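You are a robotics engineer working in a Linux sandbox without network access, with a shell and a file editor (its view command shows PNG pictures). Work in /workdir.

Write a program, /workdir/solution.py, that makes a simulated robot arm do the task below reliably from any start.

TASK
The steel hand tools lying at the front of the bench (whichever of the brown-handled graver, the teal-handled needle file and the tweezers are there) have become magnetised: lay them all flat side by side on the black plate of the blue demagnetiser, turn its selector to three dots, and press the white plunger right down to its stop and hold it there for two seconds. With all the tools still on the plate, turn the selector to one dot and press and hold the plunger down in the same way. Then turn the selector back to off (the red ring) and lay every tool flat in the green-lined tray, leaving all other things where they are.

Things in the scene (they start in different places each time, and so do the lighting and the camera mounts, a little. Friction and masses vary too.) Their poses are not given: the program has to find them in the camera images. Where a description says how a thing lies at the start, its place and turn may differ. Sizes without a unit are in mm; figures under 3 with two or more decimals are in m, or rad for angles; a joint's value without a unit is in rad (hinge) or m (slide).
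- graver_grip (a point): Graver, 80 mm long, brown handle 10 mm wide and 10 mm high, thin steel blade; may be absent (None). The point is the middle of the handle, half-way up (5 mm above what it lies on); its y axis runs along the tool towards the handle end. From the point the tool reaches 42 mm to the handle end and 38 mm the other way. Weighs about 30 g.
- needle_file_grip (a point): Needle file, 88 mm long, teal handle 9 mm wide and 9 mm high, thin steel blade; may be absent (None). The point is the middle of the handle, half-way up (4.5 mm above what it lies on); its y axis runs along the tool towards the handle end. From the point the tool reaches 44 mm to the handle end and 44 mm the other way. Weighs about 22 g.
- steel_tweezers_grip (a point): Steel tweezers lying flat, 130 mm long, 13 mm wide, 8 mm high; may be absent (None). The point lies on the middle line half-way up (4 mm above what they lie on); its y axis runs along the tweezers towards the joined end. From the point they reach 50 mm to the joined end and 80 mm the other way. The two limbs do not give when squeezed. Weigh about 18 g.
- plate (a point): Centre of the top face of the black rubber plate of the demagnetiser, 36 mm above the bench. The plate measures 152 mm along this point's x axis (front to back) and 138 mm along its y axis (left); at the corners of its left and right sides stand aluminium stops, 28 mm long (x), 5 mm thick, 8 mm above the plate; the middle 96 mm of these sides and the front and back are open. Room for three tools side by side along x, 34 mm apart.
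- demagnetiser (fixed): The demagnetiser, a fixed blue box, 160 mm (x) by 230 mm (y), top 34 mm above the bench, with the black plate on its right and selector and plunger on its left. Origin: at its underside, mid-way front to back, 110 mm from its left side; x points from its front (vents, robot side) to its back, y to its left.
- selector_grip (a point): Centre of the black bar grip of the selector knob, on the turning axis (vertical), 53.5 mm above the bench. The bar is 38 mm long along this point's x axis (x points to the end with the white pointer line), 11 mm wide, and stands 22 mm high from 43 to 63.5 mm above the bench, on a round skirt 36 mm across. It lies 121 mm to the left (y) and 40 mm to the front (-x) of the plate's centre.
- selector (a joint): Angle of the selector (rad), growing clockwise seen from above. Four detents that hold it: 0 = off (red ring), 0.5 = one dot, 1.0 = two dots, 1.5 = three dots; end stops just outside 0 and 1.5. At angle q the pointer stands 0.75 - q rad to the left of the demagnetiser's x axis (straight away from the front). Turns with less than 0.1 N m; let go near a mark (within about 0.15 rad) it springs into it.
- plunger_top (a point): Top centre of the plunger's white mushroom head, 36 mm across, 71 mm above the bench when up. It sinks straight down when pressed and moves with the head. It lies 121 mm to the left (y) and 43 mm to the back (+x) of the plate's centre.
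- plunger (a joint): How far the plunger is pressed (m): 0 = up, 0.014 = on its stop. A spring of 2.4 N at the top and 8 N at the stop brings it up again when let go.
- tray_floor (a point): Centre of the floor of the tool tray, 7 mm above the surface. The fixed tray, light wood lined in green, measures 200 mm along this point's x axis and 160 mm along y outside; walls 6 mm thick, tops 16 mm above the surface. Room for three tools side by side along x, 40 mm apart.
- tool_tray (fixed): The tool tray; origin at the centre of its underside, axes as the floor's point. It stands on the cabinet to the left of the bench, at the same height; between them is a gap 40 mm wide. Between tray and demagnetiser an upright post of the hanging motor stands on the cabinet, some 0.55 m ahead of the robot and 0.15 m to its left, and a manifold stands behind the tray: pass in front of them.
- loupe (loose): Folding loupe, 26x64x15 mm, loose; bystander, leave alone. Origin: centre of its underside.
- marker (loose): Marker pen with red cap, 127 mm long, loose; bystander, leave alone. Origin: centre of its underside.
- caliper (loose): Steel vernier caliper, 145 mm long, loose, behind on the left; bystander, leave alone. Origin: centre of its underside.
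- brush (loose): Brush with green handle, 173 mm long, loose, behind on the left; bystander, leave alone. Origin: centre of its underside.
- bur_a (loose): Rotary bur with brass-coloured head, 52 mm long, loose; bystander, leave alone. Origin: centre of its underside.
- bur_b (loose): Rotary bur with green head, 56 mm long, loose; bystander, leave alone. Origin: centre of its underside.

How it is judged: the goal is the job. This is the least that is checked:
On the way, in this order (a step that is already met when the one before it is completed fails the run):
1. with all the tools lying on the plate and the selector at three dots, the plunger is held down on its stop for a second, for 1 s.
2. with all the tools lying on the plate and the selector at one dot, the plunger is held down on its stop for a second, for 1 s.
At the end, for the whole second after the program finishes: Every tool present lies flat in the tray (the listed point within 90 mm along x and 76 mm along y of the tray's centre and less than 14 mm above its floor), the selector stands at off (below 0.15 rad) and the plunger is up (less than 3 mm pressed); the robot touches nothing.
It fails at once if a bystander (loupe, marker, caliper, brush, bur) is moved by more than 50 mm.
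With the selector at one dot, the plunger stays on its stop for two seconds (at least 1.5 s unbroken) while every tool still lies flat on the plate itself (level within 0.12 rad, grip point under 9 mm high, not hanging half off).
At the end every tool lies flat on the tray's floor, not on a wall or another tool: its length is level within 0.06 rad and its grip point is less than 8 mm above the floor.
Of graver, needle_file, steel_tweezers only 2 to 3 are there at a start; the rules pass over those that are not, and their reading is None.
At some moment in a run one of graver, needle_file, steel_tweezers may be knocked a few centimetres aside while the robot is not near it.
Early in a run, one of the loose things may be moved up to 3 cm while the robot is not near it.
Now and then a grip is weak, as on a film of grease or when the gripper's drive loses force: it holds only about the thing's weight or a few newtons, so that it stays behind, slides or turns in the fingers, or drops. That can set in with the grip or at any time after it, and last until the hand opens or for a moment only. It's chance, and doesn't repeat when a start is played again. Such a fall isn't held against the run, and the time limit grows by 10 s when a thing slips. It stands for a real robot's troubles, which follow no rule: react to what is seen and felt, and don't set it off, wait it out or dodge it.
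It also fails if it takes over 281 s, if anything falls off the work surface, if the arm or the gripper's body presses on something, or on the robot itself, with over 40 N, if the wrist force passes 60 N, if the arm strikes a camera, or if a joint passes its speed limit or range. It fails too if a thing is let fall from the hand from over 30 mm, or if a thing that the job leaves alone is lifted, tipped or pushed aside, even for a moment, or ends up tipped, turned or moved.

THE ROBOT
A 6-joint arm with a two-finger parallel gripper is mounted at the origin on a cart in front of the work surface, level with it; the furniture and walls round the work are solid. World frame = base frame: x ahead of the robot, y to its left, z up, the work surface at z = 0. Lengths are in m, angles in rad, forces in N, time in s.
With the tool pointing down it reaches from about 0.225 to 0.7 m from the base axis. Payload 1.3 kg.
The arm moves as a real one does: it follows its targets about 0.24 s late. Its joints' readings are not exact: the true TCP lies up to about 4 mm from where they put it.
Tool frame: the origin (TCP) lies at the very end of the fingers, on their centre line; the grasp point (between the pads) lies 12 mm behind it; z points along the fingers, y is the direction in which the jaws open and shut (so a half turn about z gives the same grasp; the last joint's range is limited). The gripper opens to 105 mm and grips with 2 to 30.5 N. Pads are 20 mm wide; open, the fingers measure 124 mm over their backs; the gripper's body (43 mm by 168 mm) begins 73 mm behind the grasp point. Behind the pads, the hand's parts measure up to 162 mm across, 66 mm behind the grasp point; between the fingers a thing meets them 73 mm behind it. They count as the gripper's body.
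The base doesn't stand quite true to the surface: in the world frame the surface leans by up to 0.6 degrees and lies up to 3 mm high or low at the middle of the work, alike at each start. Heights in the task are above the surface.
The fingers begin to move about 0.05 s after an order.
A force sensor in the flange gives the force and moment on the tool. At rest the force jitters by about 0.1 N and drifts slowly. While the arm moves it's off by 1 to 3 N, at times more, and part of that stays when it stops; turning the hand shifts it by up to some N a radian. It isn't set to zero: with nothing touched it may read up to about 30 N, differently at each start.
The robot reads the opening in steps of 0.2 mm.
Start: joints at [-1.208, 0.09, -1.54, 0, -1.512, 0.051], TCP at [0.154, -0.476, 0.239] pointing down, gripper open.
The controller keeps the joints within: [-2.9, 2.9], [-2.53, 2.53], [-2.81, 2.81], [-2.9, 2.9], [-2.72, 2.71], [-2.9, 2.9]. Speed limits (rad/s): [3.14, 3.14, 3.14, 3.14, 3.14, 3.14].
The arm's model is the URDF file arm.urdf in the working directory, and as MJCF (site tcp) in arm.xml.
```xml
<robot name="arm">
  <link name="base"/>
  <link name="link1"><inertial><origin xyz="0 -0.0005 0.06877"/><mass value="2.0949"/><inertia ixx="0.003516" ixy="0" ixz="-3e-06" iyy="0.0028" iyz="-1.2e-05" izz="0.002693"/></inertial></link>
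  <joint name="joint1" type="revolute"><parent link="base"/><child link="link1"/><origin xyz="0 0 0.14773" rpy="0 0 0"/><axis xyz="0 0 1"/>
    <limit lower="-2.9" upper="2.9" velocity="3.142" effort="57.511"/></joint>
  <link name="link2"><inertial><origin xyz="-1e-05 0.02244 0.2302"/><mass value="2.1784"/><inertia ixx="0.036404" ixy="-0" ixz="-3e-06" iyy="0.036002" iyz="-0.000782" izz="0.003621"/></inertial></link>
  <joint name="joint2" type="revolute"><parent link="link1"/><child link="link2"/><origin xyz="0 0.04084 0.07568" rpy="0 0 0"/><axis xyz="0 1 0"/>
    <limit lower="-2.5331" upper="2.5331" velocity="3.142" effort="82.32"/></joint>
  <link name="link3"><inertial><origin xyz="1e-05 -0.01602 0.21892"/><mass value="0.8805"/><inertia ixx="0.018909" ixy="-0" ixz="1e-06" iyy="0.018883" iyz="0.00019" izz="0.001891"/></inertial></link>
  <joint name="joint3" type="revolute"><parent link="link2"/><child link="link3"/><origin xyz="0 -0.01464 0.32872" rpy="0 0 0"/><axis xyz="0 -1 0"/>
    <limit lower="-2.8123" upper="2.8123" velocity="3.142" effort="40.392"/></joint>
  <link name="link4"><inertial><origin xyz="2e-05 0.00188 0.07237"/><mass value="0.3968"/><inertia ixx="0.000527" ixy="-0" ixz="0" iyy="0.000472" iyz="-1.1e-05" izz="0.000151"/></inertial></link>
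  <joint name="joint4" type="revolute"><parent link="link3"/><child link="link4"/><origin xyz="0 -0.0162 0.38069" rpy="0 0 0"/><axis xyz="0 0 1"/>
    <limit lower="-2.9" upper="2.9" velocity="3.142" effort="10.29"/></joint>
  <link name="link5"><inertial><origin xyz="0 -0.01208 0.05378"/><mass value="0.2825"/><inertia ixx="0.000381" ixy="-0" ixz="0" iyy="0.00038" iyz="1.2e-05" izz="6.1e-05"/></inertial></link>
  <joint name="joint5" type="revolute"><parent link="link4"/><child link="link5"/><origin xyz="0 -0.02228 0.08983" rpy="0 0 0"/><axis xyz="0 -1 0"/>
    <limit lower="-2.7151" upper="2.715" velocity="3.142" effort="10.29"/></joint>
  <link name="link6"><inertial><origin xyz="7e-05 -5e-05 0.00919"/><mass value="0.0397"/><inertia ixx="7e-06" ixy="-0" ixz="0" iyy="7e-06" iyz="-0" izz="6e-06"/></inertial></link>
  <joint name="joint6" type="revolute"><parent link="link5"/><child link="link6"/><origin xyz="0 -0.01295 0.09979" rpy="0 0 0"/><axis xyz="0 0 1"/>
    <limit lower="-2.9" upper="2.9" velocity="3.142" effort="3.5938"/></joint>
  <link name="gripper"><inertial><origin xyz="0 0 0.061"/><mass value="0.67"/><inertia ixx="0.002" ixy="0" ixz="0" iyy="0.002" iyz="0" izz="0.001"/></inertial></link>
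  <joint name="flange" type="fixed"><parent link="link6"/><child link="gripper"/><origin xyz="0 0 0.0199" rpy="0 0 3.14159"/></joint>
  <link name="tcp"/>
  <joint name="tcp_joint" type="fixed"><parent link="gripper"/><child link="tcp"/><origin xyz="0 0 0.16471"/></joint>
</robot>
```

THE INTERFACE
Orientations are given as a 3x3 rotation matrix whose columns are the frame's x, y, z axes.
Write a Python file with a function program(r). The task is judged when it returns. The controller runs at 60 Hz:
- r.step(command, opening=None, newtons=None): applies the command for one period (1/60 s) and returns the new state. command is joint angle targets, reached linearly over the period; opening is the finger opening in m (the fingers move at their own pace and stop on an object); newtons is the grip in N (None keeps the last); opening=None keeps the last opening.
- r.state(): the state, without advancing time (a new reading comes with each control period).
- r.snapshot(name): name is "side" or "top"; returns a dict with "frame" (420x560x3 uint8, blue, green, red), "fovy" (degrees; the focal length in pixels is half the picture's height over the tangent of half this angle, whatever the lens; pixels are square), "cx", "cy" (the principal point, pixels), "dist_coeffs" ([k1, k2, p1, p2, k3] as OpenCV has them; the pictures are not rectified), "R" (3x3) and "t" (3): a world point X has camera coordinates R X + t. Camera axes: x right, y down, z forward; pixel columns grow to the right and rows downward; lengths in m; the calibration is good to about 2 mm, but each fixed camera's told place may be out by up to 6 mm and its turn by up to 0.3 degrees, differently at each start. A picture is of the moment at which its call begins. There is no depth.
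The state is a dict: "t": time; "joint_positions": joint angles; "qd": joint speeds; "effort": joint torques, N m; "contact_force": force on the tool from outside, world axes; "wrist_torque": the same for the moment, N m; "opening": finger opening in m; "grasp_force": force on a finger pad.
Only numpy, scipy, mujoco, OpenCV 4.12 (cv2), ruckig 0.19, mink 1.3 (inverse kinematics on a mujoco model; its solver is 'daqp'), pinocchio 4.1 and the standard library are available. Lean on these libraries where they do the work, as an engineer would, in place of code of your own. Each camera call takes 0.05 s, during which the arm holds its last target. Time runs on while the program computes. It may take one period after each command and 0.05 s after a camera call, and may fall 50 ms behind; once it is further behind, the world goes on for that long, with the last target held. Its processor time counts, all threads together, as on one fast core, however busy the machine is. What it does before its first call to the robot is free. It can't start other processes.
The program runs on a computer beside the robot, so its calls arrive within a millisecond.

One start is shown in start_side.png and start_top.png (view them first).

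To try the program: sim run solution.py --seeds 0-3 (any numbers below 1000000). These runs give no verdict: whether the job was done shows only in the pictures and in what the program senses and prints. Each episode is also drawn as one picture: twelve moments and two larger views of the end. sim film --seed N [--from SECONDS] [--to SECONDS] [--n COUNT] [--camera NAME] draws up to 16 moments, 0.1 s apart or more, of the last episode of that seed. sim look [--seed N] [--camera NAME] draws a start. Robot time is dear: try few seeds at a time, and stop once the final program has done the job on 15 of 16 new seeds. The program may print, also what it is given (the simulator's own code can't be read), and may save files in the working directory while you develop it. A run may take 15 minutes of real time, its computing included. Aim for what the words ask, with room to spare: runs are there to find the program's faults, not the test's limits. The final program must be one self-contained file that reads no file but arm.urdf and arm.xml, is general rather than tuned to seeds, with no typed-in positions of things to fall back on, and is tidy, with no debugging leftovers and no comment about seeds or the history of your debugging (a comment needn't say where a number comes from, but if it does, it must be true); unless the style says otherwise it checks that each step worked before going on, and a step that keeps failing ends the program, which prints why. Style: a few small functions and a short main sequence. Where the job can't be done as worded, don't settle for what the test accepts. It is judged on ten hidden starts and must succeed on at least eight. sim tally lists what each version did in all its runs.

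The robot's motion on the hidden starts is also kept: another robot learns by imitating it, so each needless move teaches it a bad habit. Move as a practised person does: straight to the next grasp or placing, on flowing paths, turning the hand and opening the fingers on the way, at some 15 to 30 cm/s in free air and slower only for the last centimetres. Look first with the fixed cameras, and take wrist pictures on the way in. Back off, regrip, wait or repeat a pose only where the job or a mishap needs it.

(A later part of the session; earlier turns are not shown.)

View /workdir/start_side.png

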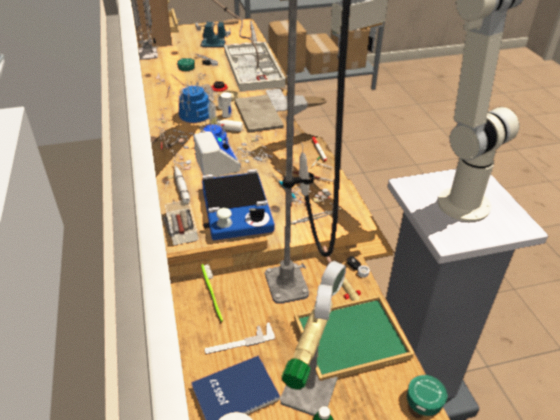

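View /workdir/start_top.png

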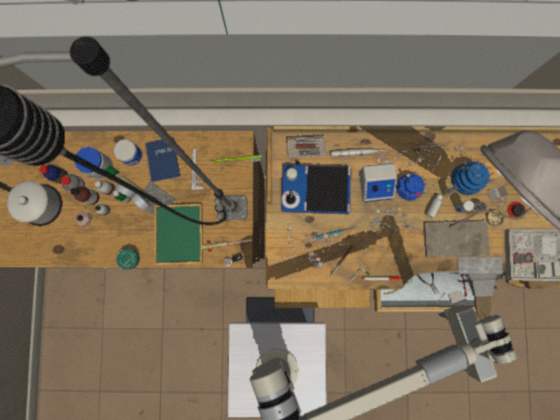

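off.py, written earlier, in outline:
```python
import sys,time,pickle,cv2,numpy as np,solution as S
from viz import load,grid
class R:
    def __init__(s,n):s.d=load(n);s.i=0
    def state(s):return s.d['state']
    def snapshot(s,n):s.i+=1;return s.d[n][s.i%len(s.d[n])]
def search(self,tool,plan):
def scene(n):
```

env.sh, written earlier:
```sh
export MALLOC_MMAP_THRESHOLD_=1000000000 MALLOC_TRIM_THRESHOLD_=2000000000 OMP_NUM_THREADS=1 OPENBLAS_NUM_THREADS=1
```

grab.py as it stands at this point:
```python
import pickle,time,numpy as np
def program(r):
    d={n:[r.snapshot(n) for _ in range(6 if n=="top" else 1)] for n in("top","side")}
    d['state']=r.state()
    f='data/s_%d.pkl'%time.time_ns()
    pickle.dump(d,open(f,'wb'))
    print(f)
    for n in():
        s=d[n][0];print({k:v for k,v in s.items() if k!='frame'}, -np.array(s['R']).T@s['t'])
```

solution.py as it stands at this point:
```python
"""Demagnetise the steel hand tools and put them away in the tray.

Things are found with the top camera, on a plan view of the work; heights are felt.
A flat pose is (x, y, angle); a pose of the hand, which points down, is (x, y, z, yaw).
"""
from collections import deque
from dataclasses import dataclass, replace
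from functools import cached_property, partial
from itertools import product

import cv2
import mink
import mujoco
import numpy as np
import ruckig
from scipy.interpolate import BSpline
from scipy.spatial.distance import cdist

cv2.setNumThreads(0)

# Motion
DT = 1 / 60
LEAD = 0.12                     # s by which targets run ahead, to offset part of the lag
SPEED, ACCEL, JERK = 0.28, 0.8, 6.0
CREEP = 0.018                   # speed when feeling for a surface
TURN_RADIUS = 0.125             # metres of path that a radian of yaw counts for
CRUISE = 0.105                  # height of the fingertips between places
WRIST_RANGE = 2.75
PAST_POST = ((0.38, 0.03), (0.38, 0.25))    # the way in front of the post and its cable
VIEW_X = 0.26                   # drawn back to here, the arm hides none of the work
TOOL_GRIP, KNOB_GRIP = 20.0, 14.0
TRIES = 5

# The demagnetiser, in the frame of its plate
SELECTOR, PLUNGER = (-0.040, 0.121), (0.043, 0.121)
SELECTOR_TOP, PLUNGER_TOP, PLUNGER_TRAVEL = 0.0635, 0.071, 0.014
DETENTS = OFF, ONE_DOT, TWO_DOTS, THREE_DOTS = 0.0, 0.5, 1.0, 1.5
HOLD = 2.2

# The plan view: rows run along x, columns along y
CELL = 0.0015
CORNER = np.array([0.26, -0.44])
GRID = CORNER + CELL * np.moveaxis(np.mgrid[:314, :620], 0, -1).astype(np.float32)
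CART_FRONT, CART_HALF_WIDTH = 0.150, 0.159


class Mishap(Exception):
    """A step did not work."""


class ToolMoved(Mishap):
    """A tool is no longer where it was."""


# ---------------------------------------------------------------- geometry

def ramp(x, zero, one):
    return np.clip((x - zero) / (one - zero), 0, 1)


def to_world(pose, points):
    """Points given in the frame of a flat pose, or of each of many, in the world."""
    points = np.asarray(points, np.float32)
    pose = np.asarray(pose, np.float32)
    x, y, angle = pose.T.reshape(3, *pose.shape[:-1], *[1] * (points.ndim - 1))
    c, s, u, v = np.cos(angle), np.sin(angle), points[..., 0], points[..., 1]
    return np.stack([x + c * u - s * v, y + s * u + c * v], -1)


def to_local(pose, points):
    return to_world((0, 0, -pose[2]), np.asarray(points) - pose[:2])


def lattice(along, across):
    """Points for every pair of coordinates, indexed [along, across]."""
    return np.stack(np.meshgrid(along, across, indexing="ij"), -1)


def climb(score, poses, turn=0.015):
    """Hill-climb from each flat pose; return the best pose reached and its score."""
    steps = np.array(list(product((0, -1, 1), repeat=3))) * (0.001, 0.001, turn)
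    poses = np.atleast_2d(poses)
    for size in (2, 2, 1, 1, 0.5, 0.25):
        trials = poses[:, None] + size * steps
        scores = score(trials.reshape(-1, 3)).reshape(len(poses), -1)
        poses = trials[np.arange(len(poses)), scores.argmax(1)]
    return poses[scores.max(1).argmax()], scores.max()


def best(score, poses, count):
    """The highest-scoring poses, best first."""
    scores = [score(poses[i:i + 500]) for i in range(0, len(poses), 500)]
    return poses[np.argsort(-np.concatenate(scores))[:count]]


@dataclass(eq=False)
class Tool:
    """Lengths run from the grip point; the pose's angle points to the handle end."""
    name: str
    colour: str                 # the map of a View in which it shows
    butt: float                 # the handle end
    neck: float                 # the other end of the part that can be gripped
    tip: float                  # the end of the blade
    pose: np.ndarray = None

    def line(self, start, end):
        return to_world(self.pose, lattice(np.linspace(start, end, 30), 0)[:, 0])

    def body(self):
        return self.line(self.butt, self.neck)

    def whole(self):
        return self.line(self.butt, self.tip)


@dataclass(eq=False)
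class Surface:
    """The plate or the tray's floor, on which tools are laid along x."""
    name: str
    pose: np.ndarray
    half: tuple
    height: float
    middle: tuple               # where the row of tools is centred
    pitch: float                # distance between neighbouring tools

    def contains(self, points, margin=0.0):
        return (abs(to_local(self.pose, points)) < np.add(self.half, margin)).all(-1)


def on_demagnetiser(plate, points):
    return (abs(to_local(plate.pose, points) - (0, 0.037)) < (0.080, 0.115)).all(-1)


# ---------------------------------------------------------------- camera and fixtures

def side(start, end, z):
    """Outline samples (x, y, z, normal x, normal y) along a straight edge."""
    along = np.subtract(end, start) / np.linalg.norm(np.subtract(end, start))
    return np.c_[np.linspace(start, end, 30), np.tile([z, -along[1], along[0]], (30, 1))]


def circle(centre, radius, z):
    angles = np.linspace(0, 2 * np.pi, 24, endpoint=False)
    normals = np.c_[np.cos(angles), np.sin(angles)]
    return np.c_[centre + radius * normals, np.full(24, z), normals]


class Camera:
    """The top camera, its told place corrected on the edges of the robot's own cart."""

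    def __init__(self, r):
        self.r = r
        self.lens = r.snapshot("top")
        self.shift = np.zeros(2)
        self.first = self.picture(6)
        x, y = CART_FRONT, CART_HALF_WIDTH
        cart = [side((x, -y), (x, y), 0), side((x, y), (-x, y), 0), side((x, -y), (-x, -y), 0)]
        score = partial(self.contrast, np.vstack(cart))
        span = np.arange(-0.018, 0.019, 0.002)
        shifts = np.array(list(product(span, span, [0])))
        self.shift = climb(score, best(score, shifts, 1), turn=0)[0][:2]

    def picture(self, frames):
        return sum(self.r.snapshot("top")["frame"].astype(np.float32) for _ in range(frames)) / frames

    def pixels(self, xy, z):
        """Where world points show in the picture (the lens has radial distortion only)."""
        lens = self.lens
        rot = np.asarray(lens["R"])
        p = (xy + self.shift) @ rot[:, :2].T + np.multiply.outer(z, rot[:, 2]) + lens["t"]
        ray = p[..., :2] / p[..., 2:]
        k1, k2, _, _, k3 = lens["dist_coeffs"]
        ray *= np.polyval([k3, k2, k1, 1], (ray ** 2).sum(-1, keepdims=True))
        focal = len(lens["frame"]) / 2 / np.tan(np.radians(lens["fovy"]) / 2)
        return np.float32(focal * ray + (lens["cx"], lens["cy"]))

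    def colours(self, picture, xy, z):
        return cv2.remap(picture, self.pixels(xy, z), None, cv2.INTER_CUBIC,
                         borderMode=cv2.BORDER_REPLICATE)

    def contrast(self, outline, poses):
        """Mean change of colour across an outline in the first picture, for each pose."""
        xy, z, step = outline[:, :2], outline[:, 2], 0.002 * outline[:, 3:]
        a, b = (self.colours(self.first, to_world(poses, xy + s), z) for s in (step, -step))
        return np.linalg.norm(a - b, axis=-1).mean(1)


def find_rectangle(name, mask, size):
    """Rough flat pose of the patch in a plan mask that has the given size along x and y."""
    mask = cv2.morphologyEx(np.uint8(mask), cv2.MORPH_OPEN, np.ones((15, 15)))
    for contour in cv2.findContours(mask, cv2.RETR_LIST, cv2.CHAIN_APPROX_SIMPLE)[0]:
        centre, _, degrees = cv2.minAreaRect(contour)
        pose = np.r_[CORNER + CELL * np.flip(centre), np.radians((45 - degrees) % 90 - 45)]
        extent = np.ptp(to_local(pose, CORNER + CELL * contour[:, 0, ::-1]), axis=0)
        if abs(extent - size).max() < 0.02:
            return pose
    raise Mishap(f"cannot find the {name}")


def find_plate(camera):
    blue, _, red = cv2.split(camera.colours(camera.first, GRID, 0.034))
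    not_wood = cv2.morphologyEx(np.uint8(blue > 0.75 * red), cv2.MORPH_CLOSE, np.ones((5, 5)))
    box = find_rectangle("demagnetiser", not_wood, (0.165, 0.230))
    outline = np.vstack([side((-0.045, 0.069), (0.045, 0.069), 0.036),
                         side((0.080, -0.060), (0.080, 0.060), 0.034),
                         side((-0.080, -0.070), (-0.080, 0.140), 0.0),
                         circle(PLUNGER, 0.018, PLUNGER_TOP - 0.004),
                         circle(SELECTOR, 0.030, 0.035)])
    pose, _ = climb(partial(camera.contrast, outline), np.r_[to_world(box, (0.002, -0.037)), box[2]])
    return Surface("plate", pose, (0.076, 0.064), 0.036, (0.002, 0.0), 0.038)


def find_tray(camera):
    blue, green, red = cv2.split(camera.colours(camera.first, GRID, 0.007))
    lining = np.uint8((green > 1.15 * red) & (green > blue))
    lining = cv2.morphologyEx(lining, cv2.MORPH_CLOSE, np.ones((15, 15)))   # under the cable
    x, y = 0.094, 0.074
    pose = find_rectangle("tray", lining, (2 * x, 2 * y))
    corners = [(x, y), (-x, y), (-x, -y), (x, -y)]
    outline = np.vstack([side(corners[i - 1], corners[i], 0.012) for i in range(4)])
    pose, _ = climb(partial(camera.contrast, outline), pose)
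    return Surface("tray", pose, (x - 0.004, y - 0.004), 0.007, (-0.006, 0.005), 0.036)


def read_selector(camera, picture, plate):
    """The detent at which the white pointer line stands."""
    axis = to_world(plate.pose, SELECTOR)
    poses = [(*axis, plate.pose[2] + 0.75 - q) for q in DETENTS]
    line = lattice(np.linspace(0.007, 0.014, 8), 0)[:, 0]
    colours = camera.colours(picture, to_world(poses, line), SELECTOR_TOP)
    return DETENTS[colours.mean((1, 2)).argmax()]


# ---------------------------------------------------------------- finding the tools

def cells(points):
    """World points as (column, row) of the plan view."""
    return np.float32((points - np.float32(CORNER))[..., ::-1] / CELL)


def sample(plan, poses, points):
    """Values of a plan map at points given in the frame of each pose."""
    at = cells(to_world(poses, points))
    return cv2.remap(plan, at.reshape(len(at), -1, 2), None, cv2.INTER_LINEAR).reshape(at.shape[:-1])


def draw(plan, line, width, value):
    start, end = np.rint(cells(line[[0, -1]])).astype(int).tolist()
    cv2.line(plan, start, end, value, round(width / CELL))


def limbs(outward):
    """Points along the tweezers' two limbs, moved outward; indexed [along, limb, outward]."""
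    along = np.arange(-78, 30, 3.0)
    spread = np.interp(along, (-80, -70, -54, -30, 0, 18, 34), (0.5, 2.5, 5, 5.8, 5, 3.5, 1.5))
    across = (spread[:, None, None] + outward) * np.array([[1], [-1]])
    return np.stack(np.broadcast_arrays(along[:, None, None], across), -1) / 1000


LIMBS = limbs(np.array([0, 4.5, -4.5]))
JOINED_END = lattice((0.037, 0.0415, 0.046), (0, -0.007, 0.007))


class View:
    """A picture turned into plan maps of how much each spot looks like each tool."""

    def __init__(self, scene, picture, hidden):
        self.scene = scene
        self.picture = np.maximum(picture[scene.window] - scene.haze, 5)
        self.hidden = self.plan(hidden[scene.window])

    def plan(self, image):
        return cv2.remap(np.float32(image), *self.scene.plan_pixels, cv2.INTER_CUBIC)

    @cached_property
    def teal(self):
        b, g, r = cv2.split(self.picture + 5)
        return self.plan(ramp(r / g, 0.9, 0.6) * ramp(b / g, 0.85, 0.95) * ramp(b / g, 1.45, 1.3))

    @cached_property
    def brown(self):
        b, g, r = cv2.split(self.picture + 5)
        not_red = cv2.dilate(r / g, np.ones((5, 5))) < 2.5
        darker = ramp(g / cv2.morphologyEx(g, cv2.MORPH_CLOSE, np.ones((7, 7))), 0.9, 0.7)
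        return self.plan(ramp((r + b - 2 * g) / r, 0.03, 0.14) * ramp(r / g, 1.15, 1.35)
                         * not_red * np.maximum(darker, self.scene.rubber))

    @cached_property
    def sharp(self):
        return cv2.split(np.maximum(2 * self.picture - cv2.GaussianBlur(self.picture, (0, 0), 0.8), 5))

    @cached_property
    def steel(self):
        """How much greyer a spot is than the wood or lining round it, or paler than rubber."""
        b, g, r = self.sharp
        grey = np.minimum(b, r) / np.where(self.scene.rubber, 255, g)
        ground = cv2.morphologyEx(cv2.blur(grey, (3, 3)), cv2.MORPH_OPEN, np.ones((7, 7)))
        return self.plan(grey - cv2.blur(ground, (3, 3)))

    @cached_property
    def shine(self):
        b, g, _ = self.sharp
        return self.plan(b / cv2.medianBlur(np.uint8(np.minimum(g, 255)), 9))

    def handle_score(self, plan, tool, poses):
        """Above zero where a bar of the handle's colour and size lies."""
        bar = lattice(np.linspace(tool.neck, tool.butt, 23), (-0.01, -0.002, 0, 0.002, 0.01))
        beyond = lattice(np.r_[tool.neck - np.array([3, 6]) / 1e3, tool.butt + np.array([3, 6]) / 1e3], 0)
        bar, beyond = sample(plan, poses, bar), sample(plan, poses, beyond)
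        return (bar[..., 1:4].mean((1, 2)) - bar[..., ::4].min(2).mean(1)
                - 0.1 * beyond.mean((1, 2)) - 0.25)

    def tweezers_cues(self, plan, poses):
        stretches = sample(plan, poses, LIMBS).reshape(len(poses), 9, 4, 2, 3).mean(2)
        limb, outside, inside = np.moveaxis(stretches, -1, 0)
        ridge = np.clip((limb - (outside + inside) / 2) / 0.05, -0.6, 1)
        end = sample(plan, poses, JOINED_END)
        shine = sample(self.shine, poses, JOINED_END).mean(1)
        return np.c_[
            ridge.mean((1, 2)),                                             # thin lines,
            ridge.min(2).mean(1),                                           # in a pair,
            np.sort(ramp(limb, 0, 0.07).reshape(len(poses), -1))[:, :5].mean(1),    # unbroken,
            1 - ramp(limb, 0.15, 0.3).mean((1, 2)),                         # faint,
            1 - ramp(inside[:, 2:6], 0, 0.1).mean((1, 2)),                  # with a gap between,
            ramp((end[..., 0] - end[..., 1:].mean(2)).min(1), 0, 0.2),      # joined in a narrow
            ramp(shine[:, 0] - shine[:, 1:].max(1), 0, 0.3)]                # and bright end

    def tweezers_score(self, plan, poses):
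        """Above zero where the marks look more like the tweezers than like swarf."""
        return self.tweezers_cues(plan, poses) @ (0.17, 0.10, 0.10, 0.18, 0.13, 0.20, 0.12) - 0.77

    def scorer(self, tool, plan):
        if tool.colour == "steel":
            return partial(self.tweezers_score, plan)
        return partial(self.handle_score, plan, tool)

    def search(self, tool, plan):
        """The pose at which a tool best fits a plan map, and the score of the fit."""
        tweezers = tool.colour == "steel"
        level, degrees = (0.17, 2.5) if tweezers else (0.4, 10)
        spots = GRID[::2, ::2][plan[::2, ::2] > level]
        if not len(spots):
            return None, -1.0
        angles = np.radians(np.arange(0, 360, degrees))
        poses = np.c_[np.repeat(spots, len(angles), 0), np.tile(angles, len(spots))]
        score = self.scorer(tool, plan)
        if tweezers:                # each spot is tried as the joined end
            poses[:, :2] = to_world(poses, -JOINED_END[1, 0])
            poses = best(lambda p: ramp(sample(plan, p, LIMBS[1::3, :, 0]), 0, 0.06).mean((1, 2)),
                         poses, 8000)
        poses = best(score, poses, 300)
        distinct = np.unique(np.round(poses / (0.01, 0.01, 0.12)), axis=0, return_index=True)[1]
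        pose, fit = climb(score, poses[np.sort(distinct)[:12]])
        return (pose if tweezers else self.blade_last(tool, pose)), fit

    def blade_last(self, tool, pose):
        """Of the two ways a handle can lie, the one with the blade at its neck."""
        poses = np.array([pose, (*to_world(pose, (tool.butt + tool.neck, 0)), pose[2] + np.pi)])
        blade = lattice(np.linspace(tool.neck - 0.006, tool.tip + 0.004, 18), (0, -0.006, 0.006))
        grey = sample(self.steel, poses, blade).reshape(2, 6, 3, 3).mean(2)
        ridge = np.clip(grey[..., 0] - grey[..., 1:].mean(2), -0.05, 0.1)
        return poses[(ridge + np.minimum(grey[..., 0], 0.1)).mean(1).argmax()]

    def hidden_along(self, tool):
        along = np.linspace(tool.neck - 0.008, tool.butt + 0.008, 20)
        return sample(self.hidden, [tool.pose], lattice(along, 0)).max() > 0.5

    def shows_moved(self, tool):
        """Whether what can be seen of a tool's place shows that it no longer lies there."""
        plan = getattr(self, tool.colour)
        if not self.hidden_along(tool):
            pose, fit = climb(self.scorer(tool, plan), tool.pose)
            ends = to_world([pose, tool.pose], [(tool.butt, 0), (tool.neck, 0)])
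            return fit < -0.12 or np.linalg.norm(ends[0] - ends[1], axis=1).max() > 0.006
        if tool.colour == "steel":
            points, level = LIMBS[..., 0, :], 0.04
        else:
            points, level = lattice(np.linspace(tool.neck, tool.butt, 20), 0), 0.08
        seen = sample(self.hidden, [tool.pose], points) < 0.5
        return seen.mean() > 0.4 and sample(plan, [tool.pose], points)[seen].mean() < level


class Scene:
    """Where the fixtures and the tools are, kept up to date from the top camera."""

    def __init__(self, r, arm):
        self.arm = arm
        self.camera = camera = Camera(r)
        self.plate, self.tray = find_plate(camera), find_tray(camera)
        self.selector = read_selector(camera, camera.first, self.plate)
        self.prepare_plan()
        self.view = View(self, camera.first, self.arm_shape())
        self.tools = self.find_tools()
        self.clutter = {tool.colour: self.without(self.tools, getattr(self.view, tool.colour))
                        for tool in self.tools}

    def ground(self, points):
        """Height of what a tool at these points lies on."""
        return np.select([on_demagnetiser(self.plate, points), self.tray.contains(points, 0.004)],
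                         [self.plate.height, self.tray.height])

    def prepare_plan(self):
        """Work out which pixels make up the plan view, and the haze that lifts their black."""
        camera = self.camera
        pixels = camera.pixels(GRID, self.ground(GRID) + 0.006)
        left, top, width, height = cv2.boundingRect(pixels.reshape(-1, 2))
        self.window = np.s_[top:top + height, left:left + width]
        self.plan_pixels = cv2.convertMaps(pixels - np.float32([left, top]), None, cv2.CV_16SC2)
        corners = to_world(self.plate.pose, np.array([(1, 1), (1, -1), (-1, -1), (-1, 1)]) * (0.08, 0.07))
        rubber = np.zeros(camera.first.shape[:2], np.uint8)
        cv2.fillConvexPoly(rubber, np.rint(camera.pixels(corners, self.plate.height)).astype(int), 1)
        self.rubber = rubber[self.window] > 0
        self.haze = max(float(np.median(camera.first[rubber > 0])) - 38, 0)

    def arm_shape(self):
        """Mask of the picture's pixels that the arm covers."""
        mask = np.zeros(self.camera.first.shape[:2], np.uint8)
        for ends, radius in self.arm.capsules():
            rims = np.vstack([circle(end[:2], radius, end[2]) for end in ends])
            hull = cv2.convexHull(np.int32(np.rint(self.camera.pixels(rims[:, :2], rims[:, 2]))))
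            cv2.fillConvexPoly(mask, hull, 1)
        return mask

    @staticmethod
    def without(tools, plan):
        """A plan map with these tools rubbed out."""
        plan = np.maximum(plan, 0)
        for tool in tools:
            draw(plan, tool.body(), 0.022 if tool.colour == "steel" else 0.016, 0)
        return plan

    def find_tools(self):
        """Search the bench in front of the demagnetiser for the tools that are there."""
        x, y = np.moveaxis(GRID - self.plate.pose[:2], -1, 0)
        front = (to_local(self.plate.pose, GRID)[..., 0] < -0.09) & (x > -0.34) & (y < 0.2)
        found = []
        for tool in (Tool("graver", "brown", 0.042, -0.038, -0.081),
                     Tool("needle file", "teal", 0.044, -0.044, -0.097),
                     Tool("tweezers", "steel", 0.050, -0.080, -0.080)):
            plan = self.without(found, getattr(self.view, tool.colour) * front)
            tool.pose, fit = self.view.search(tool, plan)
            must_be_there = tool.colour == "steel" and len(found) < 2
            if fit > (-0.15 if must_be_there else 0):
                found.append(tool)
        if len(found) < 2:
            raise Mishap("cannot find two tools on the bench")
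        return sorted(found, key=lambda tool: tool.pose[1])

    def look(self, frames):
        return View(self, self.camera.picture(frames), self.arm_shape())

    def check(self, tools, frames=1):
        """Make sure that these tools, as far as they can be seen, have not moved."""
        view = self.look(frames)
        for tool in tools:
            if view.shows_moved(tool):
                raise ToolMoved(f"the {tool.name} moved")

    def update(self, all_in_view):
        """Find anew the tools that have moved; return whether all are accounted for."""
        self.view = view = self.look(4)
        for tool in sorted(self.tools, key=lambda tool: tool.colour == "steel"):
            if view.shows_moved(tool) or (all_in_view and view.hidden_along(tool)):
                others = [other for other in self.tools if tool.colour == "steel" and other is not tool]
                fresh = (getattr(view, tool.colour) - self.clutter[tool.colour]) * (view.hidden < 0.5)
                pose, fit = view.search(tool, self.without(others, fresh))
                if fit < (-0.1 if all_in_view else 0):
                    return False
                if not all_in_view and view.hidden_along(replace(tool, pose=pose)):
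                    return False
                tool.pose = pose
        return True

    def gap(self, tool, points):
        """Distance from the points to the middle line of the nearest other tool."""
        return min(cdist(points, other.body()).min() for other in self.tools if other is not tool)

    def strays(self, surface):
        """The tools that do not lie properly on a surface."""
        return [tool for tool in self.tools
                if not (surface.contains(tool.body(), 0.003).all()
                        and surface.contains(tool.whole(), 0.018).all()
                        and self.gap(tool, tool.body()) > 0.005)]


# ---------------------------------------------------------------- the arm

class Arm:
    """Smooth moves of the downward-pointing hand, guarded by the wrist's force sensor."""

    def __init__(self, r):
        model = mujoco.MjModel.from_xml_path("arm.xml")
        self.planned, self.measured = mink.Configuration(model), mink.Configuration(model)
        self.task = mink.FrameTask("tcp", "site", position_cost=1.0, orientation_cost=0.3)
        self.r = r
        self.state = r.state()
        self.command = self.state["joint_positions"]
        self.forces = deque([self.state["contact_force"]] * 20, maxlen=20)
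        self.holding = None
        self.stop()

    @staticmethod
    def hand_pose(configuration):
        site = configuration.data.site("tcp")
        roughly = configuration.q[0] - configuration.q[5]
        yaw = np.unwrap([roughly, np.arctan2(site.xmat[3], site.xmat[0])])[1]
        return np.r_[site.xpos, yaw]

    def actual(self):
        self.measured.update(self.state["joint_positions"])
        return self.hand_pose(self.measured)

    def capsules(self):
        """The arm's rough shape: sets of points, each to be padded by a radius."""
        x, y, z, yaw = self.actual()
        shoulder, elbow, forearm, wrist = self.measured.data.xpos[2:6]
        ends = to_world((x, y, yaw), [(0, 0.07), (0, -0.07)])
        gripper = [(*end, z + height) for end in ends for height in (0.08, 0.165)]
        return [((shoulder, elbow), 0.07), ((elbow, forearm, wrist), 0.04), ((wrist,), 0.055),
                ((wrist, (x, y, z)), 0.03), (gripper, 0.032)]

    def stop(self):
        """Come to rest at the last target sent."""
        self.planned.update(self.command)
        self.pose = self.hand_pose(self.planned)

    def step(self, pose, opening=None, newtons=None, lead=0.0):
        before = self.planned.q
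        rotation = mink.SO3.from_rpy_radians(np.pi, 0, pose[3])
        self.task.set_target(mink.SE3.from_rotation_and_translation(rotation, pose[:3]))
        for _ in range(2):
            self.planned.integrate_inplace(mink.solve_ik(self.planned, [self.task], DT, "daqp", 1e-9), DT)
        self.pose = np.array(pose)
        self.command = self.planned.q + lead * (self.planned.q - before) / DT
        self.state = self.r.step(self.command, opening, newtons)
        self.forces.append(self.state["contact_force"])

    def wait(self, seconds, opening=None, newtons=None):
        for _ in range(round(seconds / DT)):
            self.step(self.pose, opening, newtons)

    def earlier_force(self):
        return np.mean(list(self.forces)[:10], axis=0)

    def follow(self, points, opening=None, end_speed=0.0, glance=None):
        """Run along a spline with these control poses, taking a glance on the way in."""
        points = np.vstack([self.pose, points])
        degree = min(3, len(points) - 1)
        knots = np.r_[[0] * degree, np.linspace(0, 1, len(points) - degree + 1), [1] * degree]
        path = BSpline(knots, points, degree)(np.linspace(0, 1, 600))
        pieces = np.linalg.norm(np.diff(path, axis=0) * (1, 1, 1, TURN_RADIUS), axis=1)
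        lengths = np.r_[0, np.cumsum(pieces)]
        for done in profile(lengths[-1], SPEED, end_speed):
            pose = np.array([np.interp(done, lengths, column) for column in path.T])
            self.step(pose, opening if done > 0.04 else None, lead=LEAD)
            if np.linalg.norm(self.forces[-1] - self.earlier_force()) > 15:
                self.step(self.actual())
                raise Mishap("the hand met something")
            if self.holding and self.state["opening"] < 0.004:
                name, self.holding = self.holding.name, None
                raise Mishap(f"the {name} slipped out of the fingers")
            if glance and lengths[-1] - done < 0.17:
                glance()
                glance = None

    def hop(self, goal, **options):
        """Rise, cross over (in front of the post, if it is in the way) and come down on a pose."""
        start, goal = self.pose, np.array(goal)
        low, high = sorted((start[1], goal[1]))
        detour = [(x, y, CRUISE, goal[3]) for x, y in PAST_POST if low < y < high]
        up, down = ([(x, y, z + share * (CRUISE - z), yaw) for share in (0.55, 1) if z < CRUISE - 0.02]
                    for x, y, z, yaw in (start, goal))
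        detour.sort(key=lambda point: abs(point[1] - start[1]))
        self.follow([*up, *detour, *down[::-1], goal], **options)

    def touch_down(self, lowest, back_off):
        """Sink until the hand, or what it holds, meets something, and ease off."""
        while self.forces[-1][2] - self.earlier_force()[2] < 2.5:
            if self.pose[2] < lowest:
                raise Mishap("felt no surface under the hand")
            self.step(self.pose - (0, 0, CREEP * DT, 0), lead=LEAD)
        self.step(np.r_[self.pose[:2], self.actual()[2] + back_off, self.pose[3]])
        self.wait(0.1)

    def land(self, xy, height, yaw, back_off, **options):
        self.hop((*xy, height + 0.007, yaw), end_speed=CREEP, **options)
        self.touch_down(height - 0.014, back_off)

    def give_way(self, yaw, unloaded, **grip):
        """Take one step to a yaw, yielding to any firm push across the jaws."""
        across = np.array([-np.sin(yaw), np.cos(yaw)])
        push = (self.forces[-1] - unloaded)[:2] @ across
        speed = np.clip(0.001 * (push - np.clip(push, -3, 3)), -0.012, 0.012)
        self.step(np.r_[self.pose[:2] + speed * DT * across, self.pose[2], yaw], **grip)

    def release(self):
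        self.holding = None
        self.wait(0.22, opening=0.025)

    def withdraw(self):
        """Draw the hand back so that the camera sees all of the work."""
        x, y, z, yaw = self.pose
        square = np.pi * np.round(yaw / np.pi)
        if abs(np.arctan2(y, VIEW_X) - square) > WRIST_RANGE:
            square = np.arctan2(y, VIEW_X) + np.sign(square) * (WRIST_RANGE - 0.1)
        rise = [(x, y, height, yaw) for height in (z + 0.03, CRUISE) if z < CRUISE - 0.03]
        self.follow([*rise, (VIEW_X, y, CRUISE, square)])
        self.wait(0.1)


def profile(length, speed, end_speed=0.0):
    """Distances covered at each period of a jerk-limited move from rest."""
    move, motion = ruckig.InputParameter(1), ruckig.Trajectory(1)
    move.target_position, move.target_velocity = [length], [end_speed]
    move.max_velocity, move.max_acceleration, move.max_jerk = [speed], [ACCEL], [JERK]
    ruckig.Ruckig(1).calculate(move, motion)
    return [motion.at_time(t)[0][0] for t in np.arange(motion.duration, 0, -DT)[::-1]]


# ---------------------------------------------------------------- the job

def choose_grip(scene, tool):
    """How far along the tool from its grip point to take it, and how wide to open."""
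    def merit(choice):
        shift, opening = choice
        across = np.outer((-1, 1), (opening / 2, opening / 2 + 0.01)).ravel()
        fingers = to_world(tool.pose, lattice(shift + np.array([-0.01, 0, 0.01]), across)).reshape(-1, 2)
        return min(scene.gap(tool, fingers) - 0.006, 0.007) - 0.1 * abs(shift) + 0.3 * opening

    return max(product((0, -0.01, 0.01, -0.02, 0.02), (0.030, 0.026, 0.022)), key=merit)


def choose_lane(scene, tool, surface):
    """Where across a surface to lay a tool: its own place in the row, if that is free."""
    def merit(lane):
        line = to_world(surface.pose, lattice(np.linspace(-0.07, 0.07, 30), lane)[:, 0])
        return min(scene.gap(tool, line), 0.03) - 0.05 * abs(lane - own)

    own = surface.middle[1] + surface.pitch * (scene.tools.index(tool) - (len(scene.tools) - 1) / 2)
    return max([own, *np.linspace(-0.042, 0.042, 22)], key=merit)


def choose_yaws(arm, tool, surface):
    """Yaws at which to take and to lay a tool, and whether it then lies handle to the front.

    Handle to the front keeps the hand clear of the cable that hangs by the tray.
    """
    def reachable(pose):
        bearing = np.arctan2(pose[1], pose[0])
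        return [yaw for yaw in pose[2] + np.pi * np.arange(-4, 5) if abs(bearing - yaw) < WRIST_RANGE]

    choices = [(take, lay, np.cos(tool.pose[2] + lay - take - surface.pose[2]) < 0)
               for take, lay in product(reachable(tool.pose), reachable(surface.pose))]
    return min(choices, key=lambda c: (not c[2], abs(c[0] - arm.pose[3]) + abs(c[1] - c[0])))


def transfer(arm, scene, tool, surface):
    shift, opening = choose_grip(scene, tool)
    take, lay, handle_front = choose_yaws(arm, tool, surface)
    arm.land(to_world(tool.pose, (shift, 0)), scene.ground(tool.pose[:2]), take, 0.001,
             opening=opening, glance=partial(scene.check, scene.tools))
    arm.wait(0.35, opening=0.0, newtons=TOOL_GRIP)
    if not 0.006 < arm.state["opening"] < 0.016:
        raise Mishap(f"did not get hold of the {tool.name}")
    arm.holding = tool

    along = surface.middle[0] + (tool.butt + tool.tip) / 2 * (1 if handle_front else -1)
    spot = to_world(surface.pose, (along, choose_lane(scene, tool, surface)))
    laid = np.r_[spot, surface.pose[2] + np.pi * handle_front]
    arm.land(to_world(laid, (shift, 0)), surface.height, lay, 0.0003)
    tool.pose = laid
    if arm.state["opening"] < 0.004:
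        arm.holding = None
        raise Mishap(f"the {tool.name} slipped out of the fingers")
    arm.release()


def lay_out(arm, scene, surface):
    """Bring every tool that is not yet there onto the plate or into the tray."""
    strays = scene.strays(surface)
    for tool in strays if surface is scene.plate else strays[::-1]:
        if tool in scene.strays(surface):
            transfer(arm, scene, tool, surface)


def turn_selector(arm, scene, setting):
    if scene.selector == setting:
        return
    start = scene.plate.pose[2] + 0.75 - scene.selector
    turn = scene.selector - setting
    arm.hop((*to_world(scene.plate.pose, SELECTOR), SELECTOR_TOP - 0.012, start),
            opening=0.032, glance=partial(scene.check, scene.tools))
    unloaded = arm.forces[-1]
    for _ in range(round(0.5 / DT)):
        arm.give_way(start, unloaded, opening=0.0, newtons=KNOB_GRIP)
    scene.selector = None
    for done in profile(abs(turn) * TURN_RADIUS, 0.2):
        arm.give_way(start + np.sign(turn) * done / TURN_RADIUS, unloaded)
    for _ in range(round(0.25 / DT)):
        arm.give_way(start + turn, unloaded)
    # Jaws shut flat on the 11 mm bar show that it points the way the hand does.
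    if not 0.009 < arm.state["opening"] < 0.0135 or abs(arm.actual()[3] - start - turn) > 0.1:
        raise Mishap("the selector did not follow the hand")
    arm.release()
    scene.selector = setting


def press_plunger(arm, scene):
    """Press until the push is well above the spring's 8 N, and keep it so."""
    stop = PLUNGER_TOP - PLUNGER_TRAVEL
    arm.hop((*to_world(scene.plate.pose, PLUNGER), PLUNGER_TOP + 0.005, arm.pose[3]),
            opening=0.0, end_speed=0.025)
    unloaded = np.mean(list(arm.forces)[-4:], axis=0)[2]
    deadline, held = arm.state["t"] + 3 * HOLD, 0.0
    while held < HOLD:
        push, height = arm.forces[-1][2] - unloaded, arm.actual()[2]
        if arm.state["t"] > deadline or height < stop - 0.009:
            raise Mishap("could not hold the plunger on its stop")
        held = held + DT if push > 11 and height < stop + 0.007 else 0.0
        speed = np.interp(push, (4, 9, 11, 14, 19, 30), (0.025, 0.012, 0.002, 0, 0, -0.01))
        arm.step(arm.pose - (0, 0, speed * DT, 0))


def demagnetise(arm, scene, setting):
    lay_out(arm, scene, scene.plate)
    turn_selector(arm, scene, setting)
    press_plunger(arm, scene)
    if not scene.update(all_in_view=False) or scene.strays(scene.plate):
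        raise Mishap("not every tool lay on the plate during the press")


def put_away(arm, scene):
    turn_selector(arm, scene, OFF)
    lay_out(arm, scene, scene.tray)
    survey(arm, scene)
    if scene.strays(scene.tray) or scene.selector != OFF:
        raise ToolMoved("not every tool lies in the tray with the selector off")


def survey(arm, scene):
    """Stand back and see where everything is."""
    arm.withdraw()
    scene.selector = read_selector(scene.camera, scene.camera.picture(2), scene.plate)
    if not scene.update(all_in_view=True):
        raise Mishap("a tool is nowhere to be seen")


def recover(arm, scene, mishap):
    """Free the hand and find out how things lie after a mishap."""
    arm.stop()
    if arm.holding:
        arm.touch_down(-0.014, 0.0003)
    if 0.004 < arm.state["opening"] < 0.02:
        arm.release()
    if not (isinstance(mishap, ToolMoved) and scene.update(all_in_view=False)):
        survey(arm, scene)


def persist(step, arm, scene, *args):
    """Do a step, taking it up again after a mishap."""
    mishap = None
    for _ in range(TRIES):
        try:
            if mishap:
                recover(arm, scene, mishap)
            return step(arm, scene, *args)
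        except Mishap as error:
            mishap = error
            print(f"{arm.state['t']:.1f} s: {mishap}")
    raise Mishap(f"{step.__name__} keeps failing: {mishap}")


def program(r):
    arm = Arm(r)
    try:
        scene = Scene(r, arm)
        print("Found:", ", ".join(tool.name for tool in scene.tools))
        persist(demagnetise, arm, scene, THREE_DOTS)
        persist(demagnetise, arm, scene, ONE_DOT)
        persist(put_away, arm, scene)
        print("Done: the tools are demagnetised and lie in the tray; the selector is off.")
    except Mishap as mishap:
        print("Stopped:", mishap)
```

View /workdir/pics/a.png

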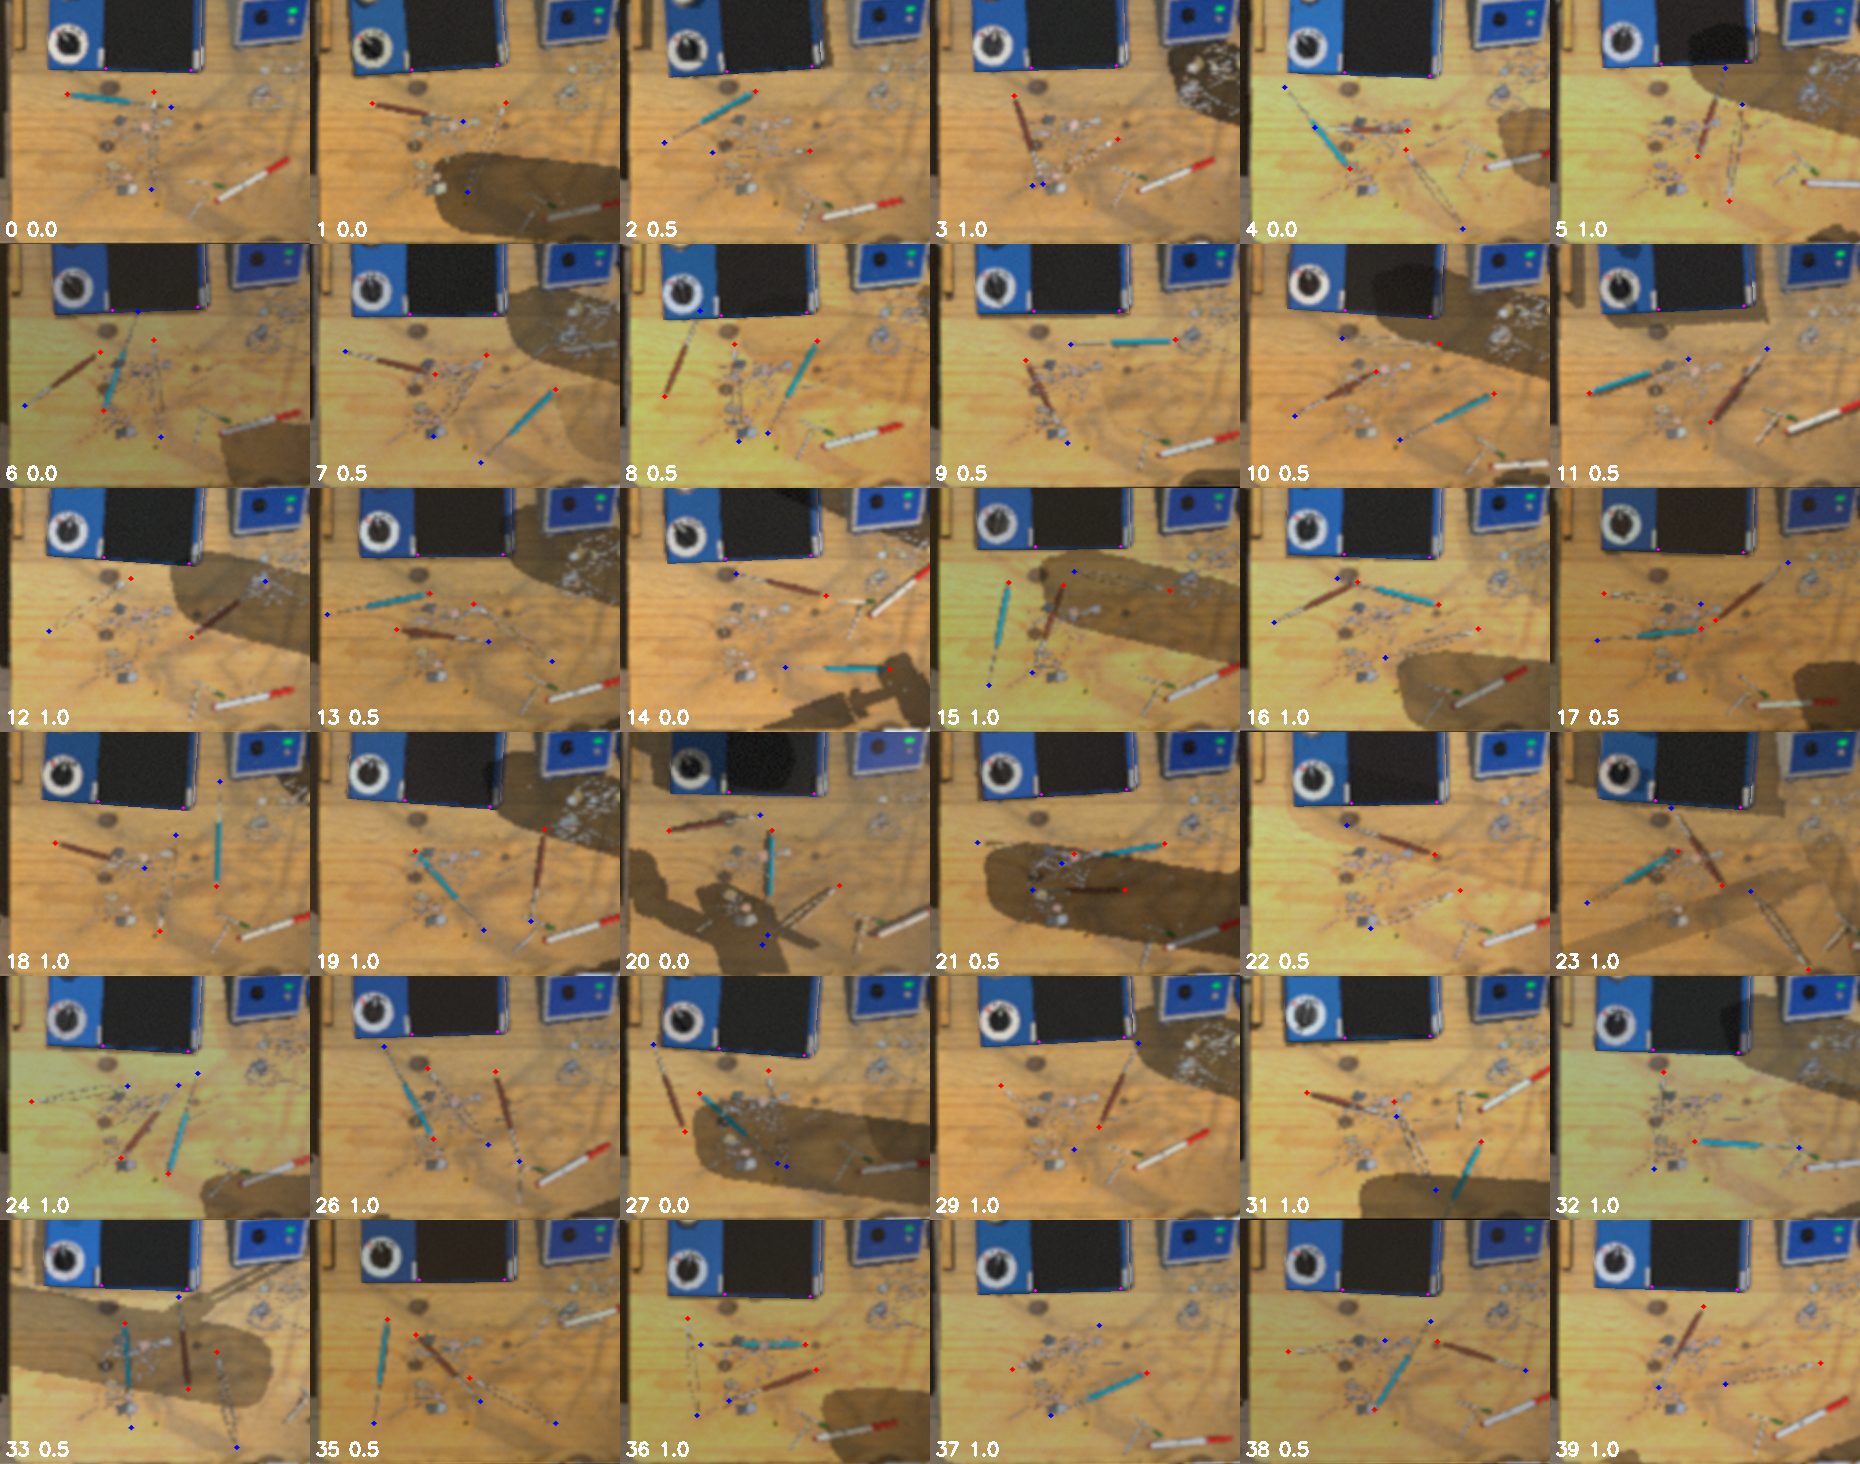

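```bash
cd /workdir; . ./env.sh; python3 - <<'E'
import re
t=open('solution.py').read()
a=t.index('def find_rectangle');b=t.index('def read_selector')
t=t[:a]+'''def share(mask, size):
    """For each cell of a plan mask, how much of the rectangle round it is set."""
    return cv2.blur(np.float32(mask), (round(size[1] / CELL), round(size[0] / CELL)))


def locate(camera, name, likeness, outline):
    """Pose of a fixture: roughly where a plan map of likeness peaks, exactly by its outline."""
    if likeness.max() < 0.4:
        raise Mishap(f"cannot find the {name}")
    x, y = GRID.reshape(-1, 2)[likeness.argmax()]
    span = np.arange(-0.012, 0.013, 0.003)
    poses = np.array(list(product(x + span, y + span, np.arange(-0.2, 0.21, 0.04))))
    score = partial(camera.contrast, outline)
    return climb(score, best(score, poses, 3))[0]


def find_plate(camera):
    b, g, r = cv2.split(camera.colours(camera.first, GRID, 0.034))
    rubber = share((b > 0.72 * r) & (b < 1.3 * r) & (g < 95), (0.152, 0.138))
    panel = np.roll(share(b > 1.3 * r, (0.160, 0.082)), -round(0.110 / CELL), axis=1)
    outline = np.vstack([side((-0.045, 0.069), (0.045, 0.069), 0.036),
                         side((0.080, -0.060), (0.080, 0.060), 0.034),
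                         side((-0.080, -0.070), (-0.080, 0.140), 0.0),
                         circle(PLUNGER, 0.018, PLUNGER_TOP - 0.004),
                         circle(SELECTOR, 0.030, 0.035)])
    pose = locate(camera, "demagnetiser", rubber * ramp(panel, 0, 0.5), outline)
    return Surface("plate", pose, (0.076, 0.064), 0.036, (0.002, 0.0), 0.038)


def find_tray(camera):
    b, g, r = cv2.split(camera.colours(camera.first, GRID, 0.007))
    x, y = 0.094, 0.074
    corners = [(x, y), (-x, y), (-x, -y), (x, -y)]
    outline = np.vstack([side(corners[i - 1], corners[i], 0.012) for i in range(4)])
    pose = locate(camera, "tray", share((g > 1.15 * r) & (g > b), (2 * x, 2 * y)), outline)
    return Surface("tray", pose, (x - 0.004, y - 0.004), 0.007, (-0.006, 0.005), 0.036)


'''+t[b:]
t=t.replace("0.20, 0.12) - 0.77","0.20, 0.12) - 0.72").replace("share * (CRUISE - z), yaw) for share in","part * (CRUISE - z), yaw) for part in")
open('solution.py','w').write(t)
from off import *
for n in(71,53,27,15):
    sc=scene(n);im=sc.view.plan(sc.view.picture)[:165,60:310];r=im[...,2]/im[...,1];k=np.argsort((im[...,2]/im[...,0]).ravel())[:200:25];print(n,im.reshape(-1,3)[k].round().tolist())
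E
cat > mkdev.py <<'E'
t=open('solution.py').read()
t+='''
import pickle,time
LOG=[];PICS=[]
np.set_printoptions(suppress=True,precision=4,linewidth=200)
_step=Arm.step
def step(self,*a,**k):
    _step(self,*a,**k);s=self.state;LOG.append(np.r_[s['t'],self.pose,self.actual(),s['contact_force'],s['opening'],s['grasp_force'],s['wrist_torque']])
Arm.step=step
def now(): return LOG[-1][0] if LOG else 0
_pic=Camera.picture
def picture(self,n):
    p=_pic(self,n);PICS.append((now(),np.uint8(p+.5),self.r.state()['joint_positions'],n));globals()['LENS']=self.lens;return p
Camera.picture=picture
def wrap(f,show):
    def g(*a,**k):
        out=f(*a,**k);m=show(out,*a)
        if m:print('  %.1f'%now(),m)
        return out
    g.__name__=f.__name__;return g
View.search=wrap(View.search,lambda o,v,t,p:f'search {t.name} {o[0]} {o[1]:.2f} was {t.pose}')
transfer=wrap(transfer,lambda o,a,s,t,su:f'laid {t.name} {su.name} z={a.pose[2]:.4f}')
turn_selector=wrap(turn_selector,lambda o,a,s,q:f'turned {q} off={a.pose[:2]-to_world(s.plate.pose,SELECTOR)}')
press_plunger=wrap(press_plunger,lambda o,a,s:f'pressed z={a.actual()[2]:.4f}')
_program=program
def program(r):
    try:_program(r)
    finally:
        f='data/r_%d.pk'%time.time_ns();pickle.dump((np.array(LOG),PICS,LENS),open(f,'wb'));print(f)
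'''
open('dev.py','w').write(t)
E
cat > go.sh <<'E'
python3 mkdev.py; sim run dev.py --seeds $1 > run.log; grep -v 'data/r_' run.log; cat run.log >> all.log
python3 - <<'F'
import re,os
for s,f in re.findall(r'seed (\d+):.*?(data/r_\d+.pk)',open('run.log').read(),re.S): os.rename(f,f'data/run{s}.pk')
F
E
python3 off.py 0 72 | egrep 'cannot|MOVED|^(25|28|30|34|42|47|52) '; time sh go.sh 4-5
```

```text
71 [[103.0, 102.0, 58.0], [87.0, 92.0, 69.0], [91.0, 103.0, 92.0], [57.0, 67.0, 60.0], [57.0, 65.0, 61.0], [59.0, 67.0, 63.0], [126.0, 138.0, 138.0], [130.0, 143.0, 143.0]]
53 [[136.0, 121.0, 25.0], [115.0, 65.0, 27.0], [109.0, 62.0, 28.0], [116.0, 69.0, 31.0], [140.0, 126.0, 39.0], [117.0, 69.0, 33.0], [95.0, 56.0, 28.0], [73.0, 66.0, 23.0]]
27 [[90.0, 81.0, 14.0], [91.0, 82.0, 25.0], [145.0, 134.0, 46.0], [89.0, 81.0, 31.0], [86.0, 80.0, 32.0], [83.0, 78.0, 35.0], [74.0, 48.0, 33.0], [87.0, 83.0, 41.0]]
15 [[158.0, 146.0, 43.0], [157.0, 147.0, 46.0], [154.0, 143.0, 49.0], [158.0, 150.0, 53.0], [150.0, 141.0, 56.0], [150.0, 143.0, 62.0], [142.0, 134.0, 65.0], [131.0, 129.0, 66.0]]
25 [ 0.52 -1.    0.17] [-0.  0. -0.]  0.5 [ 0.61 -0.17  0.07] [ 0.43  0.33 -0.09] 16 0.47 0.010 
28 [0.62 0.43 0.22] [0. 0. 0.]  1.0 [ 0.61 -0.16 -0.09] [0.4  0.33 0.11] 2 0.43 0.010 
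30 [0.6  0.65 0.18] [-0.    0.   -0.02]  0.5 [ 0.61 -0.16 -0.04] [0.42 0.34 0.05] 1 0.48 0.010 
34 [0.52 0.62 0.11] [ 0.    0.   -0.01]  1.0 [ 0.62 -0.16  0.06] [ 0.43  0.32 -0.07] 21 0.53 0.009 
42 [0.5  0.66 0.19] [ 0.   -0.    0.04]  0.0 [ 0.61 -0.16 -0.07] [0.44 0.34 0.02] 18 0.61 0.013 
47 [-0.19  0.61  0.07] [0.   0.   0.03]  0.5 [ 0.61 -0.16 -0.08] [0.45 0.34 0.1 ] 0 0.50 0.011 
52 [0.58 0.69 0.2 ] [0.   0.   0.02]  0.5 [ 0.62 -0.18  0.06] [0.41 0.34 0.05] 0 0.52 0.011 
54 [ 0.52 -1.    0.15] [-0.   -0.    0.01]  0.5 [ 0.6  -0.16  0.  ] [0.42 0.35 0.07] 20 0.47 0.012 MOVED
seed 4: ran (35.13 s, 0.33 s of it while the program computed)
  peaks (forces smoothed over 0.04 s; joint_speed as a share of its limit): {'wrist_N': 21.58, 'joint_speed': 0.57}
  printed:
      0.0 search graver [ 0.4306 -0.147   4.6786] 0.31 was None
      0.0 search needle file [ 0.4123 -0.0785  3.8172] 0.63 was None
      0.0 search tweezers [ 0.3537 -0.2284  0.6194] 0.20 was None
    Found: tweezers, graver, needle file
      6.4 laid tweezers plate z=0.0389
    6.7 s: the hand met something
      8.5 search graver [ 0.4216 -0.1328  4.6861] 0.26 was [ 0.4306 -0.147   4.6786]
      8.5 search tweezers [ 0.5636 -0.2084  3.1106] 0.17 was [ 0.5753 -0.2072  3.1041]
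      14.0 laid graver plate z=0.0385
    14.3 s: the hand met something
      16.1 search graver [ 0.5657 -0.1725  3.0853] 0.76 was [ 0.5723 -0.1691  3.1041]
    19.1 s: the needle file slipped out of the fingers
      20.4 search needle file [ 0.4062 -0.0762  3.8135] 0.67 was [ 0.4123 -0.0785  3.8172]
      25.3 laid needle file plate z=0.0382
      28.9 turned 1.5 off=[ 0.0001 -0.0001]
      33.1 pressed z=0.0580
    33.7 s: the hand met something
    33.7 s: the hand met something
    33.8 s: the hand met something
    33.8 s: the hand met something
    33.8 s: the hand met something
    Stopped: demagnetise keeps failing: the hand met something
seed 5: ran (19.87 s, 0.35 s of it while the program computed)
  peaks (forces smoothed over 0.04 s; joint_speed as a share of its limit): {'wrist_N': 21.39, 'joint_speed': 0.35}
  printed:
      0.0 search graver [ 0.4381 -0.182   9.117 ] 0.45 was None
      0.0 search needle file None -1.00 was None
      0.0 search tweezers [ 0.3814 -0.2225  2.9933] 0.17 was None
    Found: tweezers, graver
      6.1 laid tweezers plate z=0.0388
      10.7 laid graver plate z=0.0385
      13.6 turned 1.5 off=[0.0011 0.0016]
      17.9 pressed z=0.0580
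    18.4 s: the hand met something
    18.5 s: the hand met something
    18.5 s: the hand met something
    18.5 s: the hand met something
    18.6 s: the hand met something
    Stopped: demagnetise keeps failing: the hand met something
seed 4 drawn, picture: /workdir/pics/film_77_4.png
seed 5 drawn, picture: /workdir/pics/film_77_5.png
2 run

real	2m2.098s
user	0m0.088s
sys	0m0.024s
```

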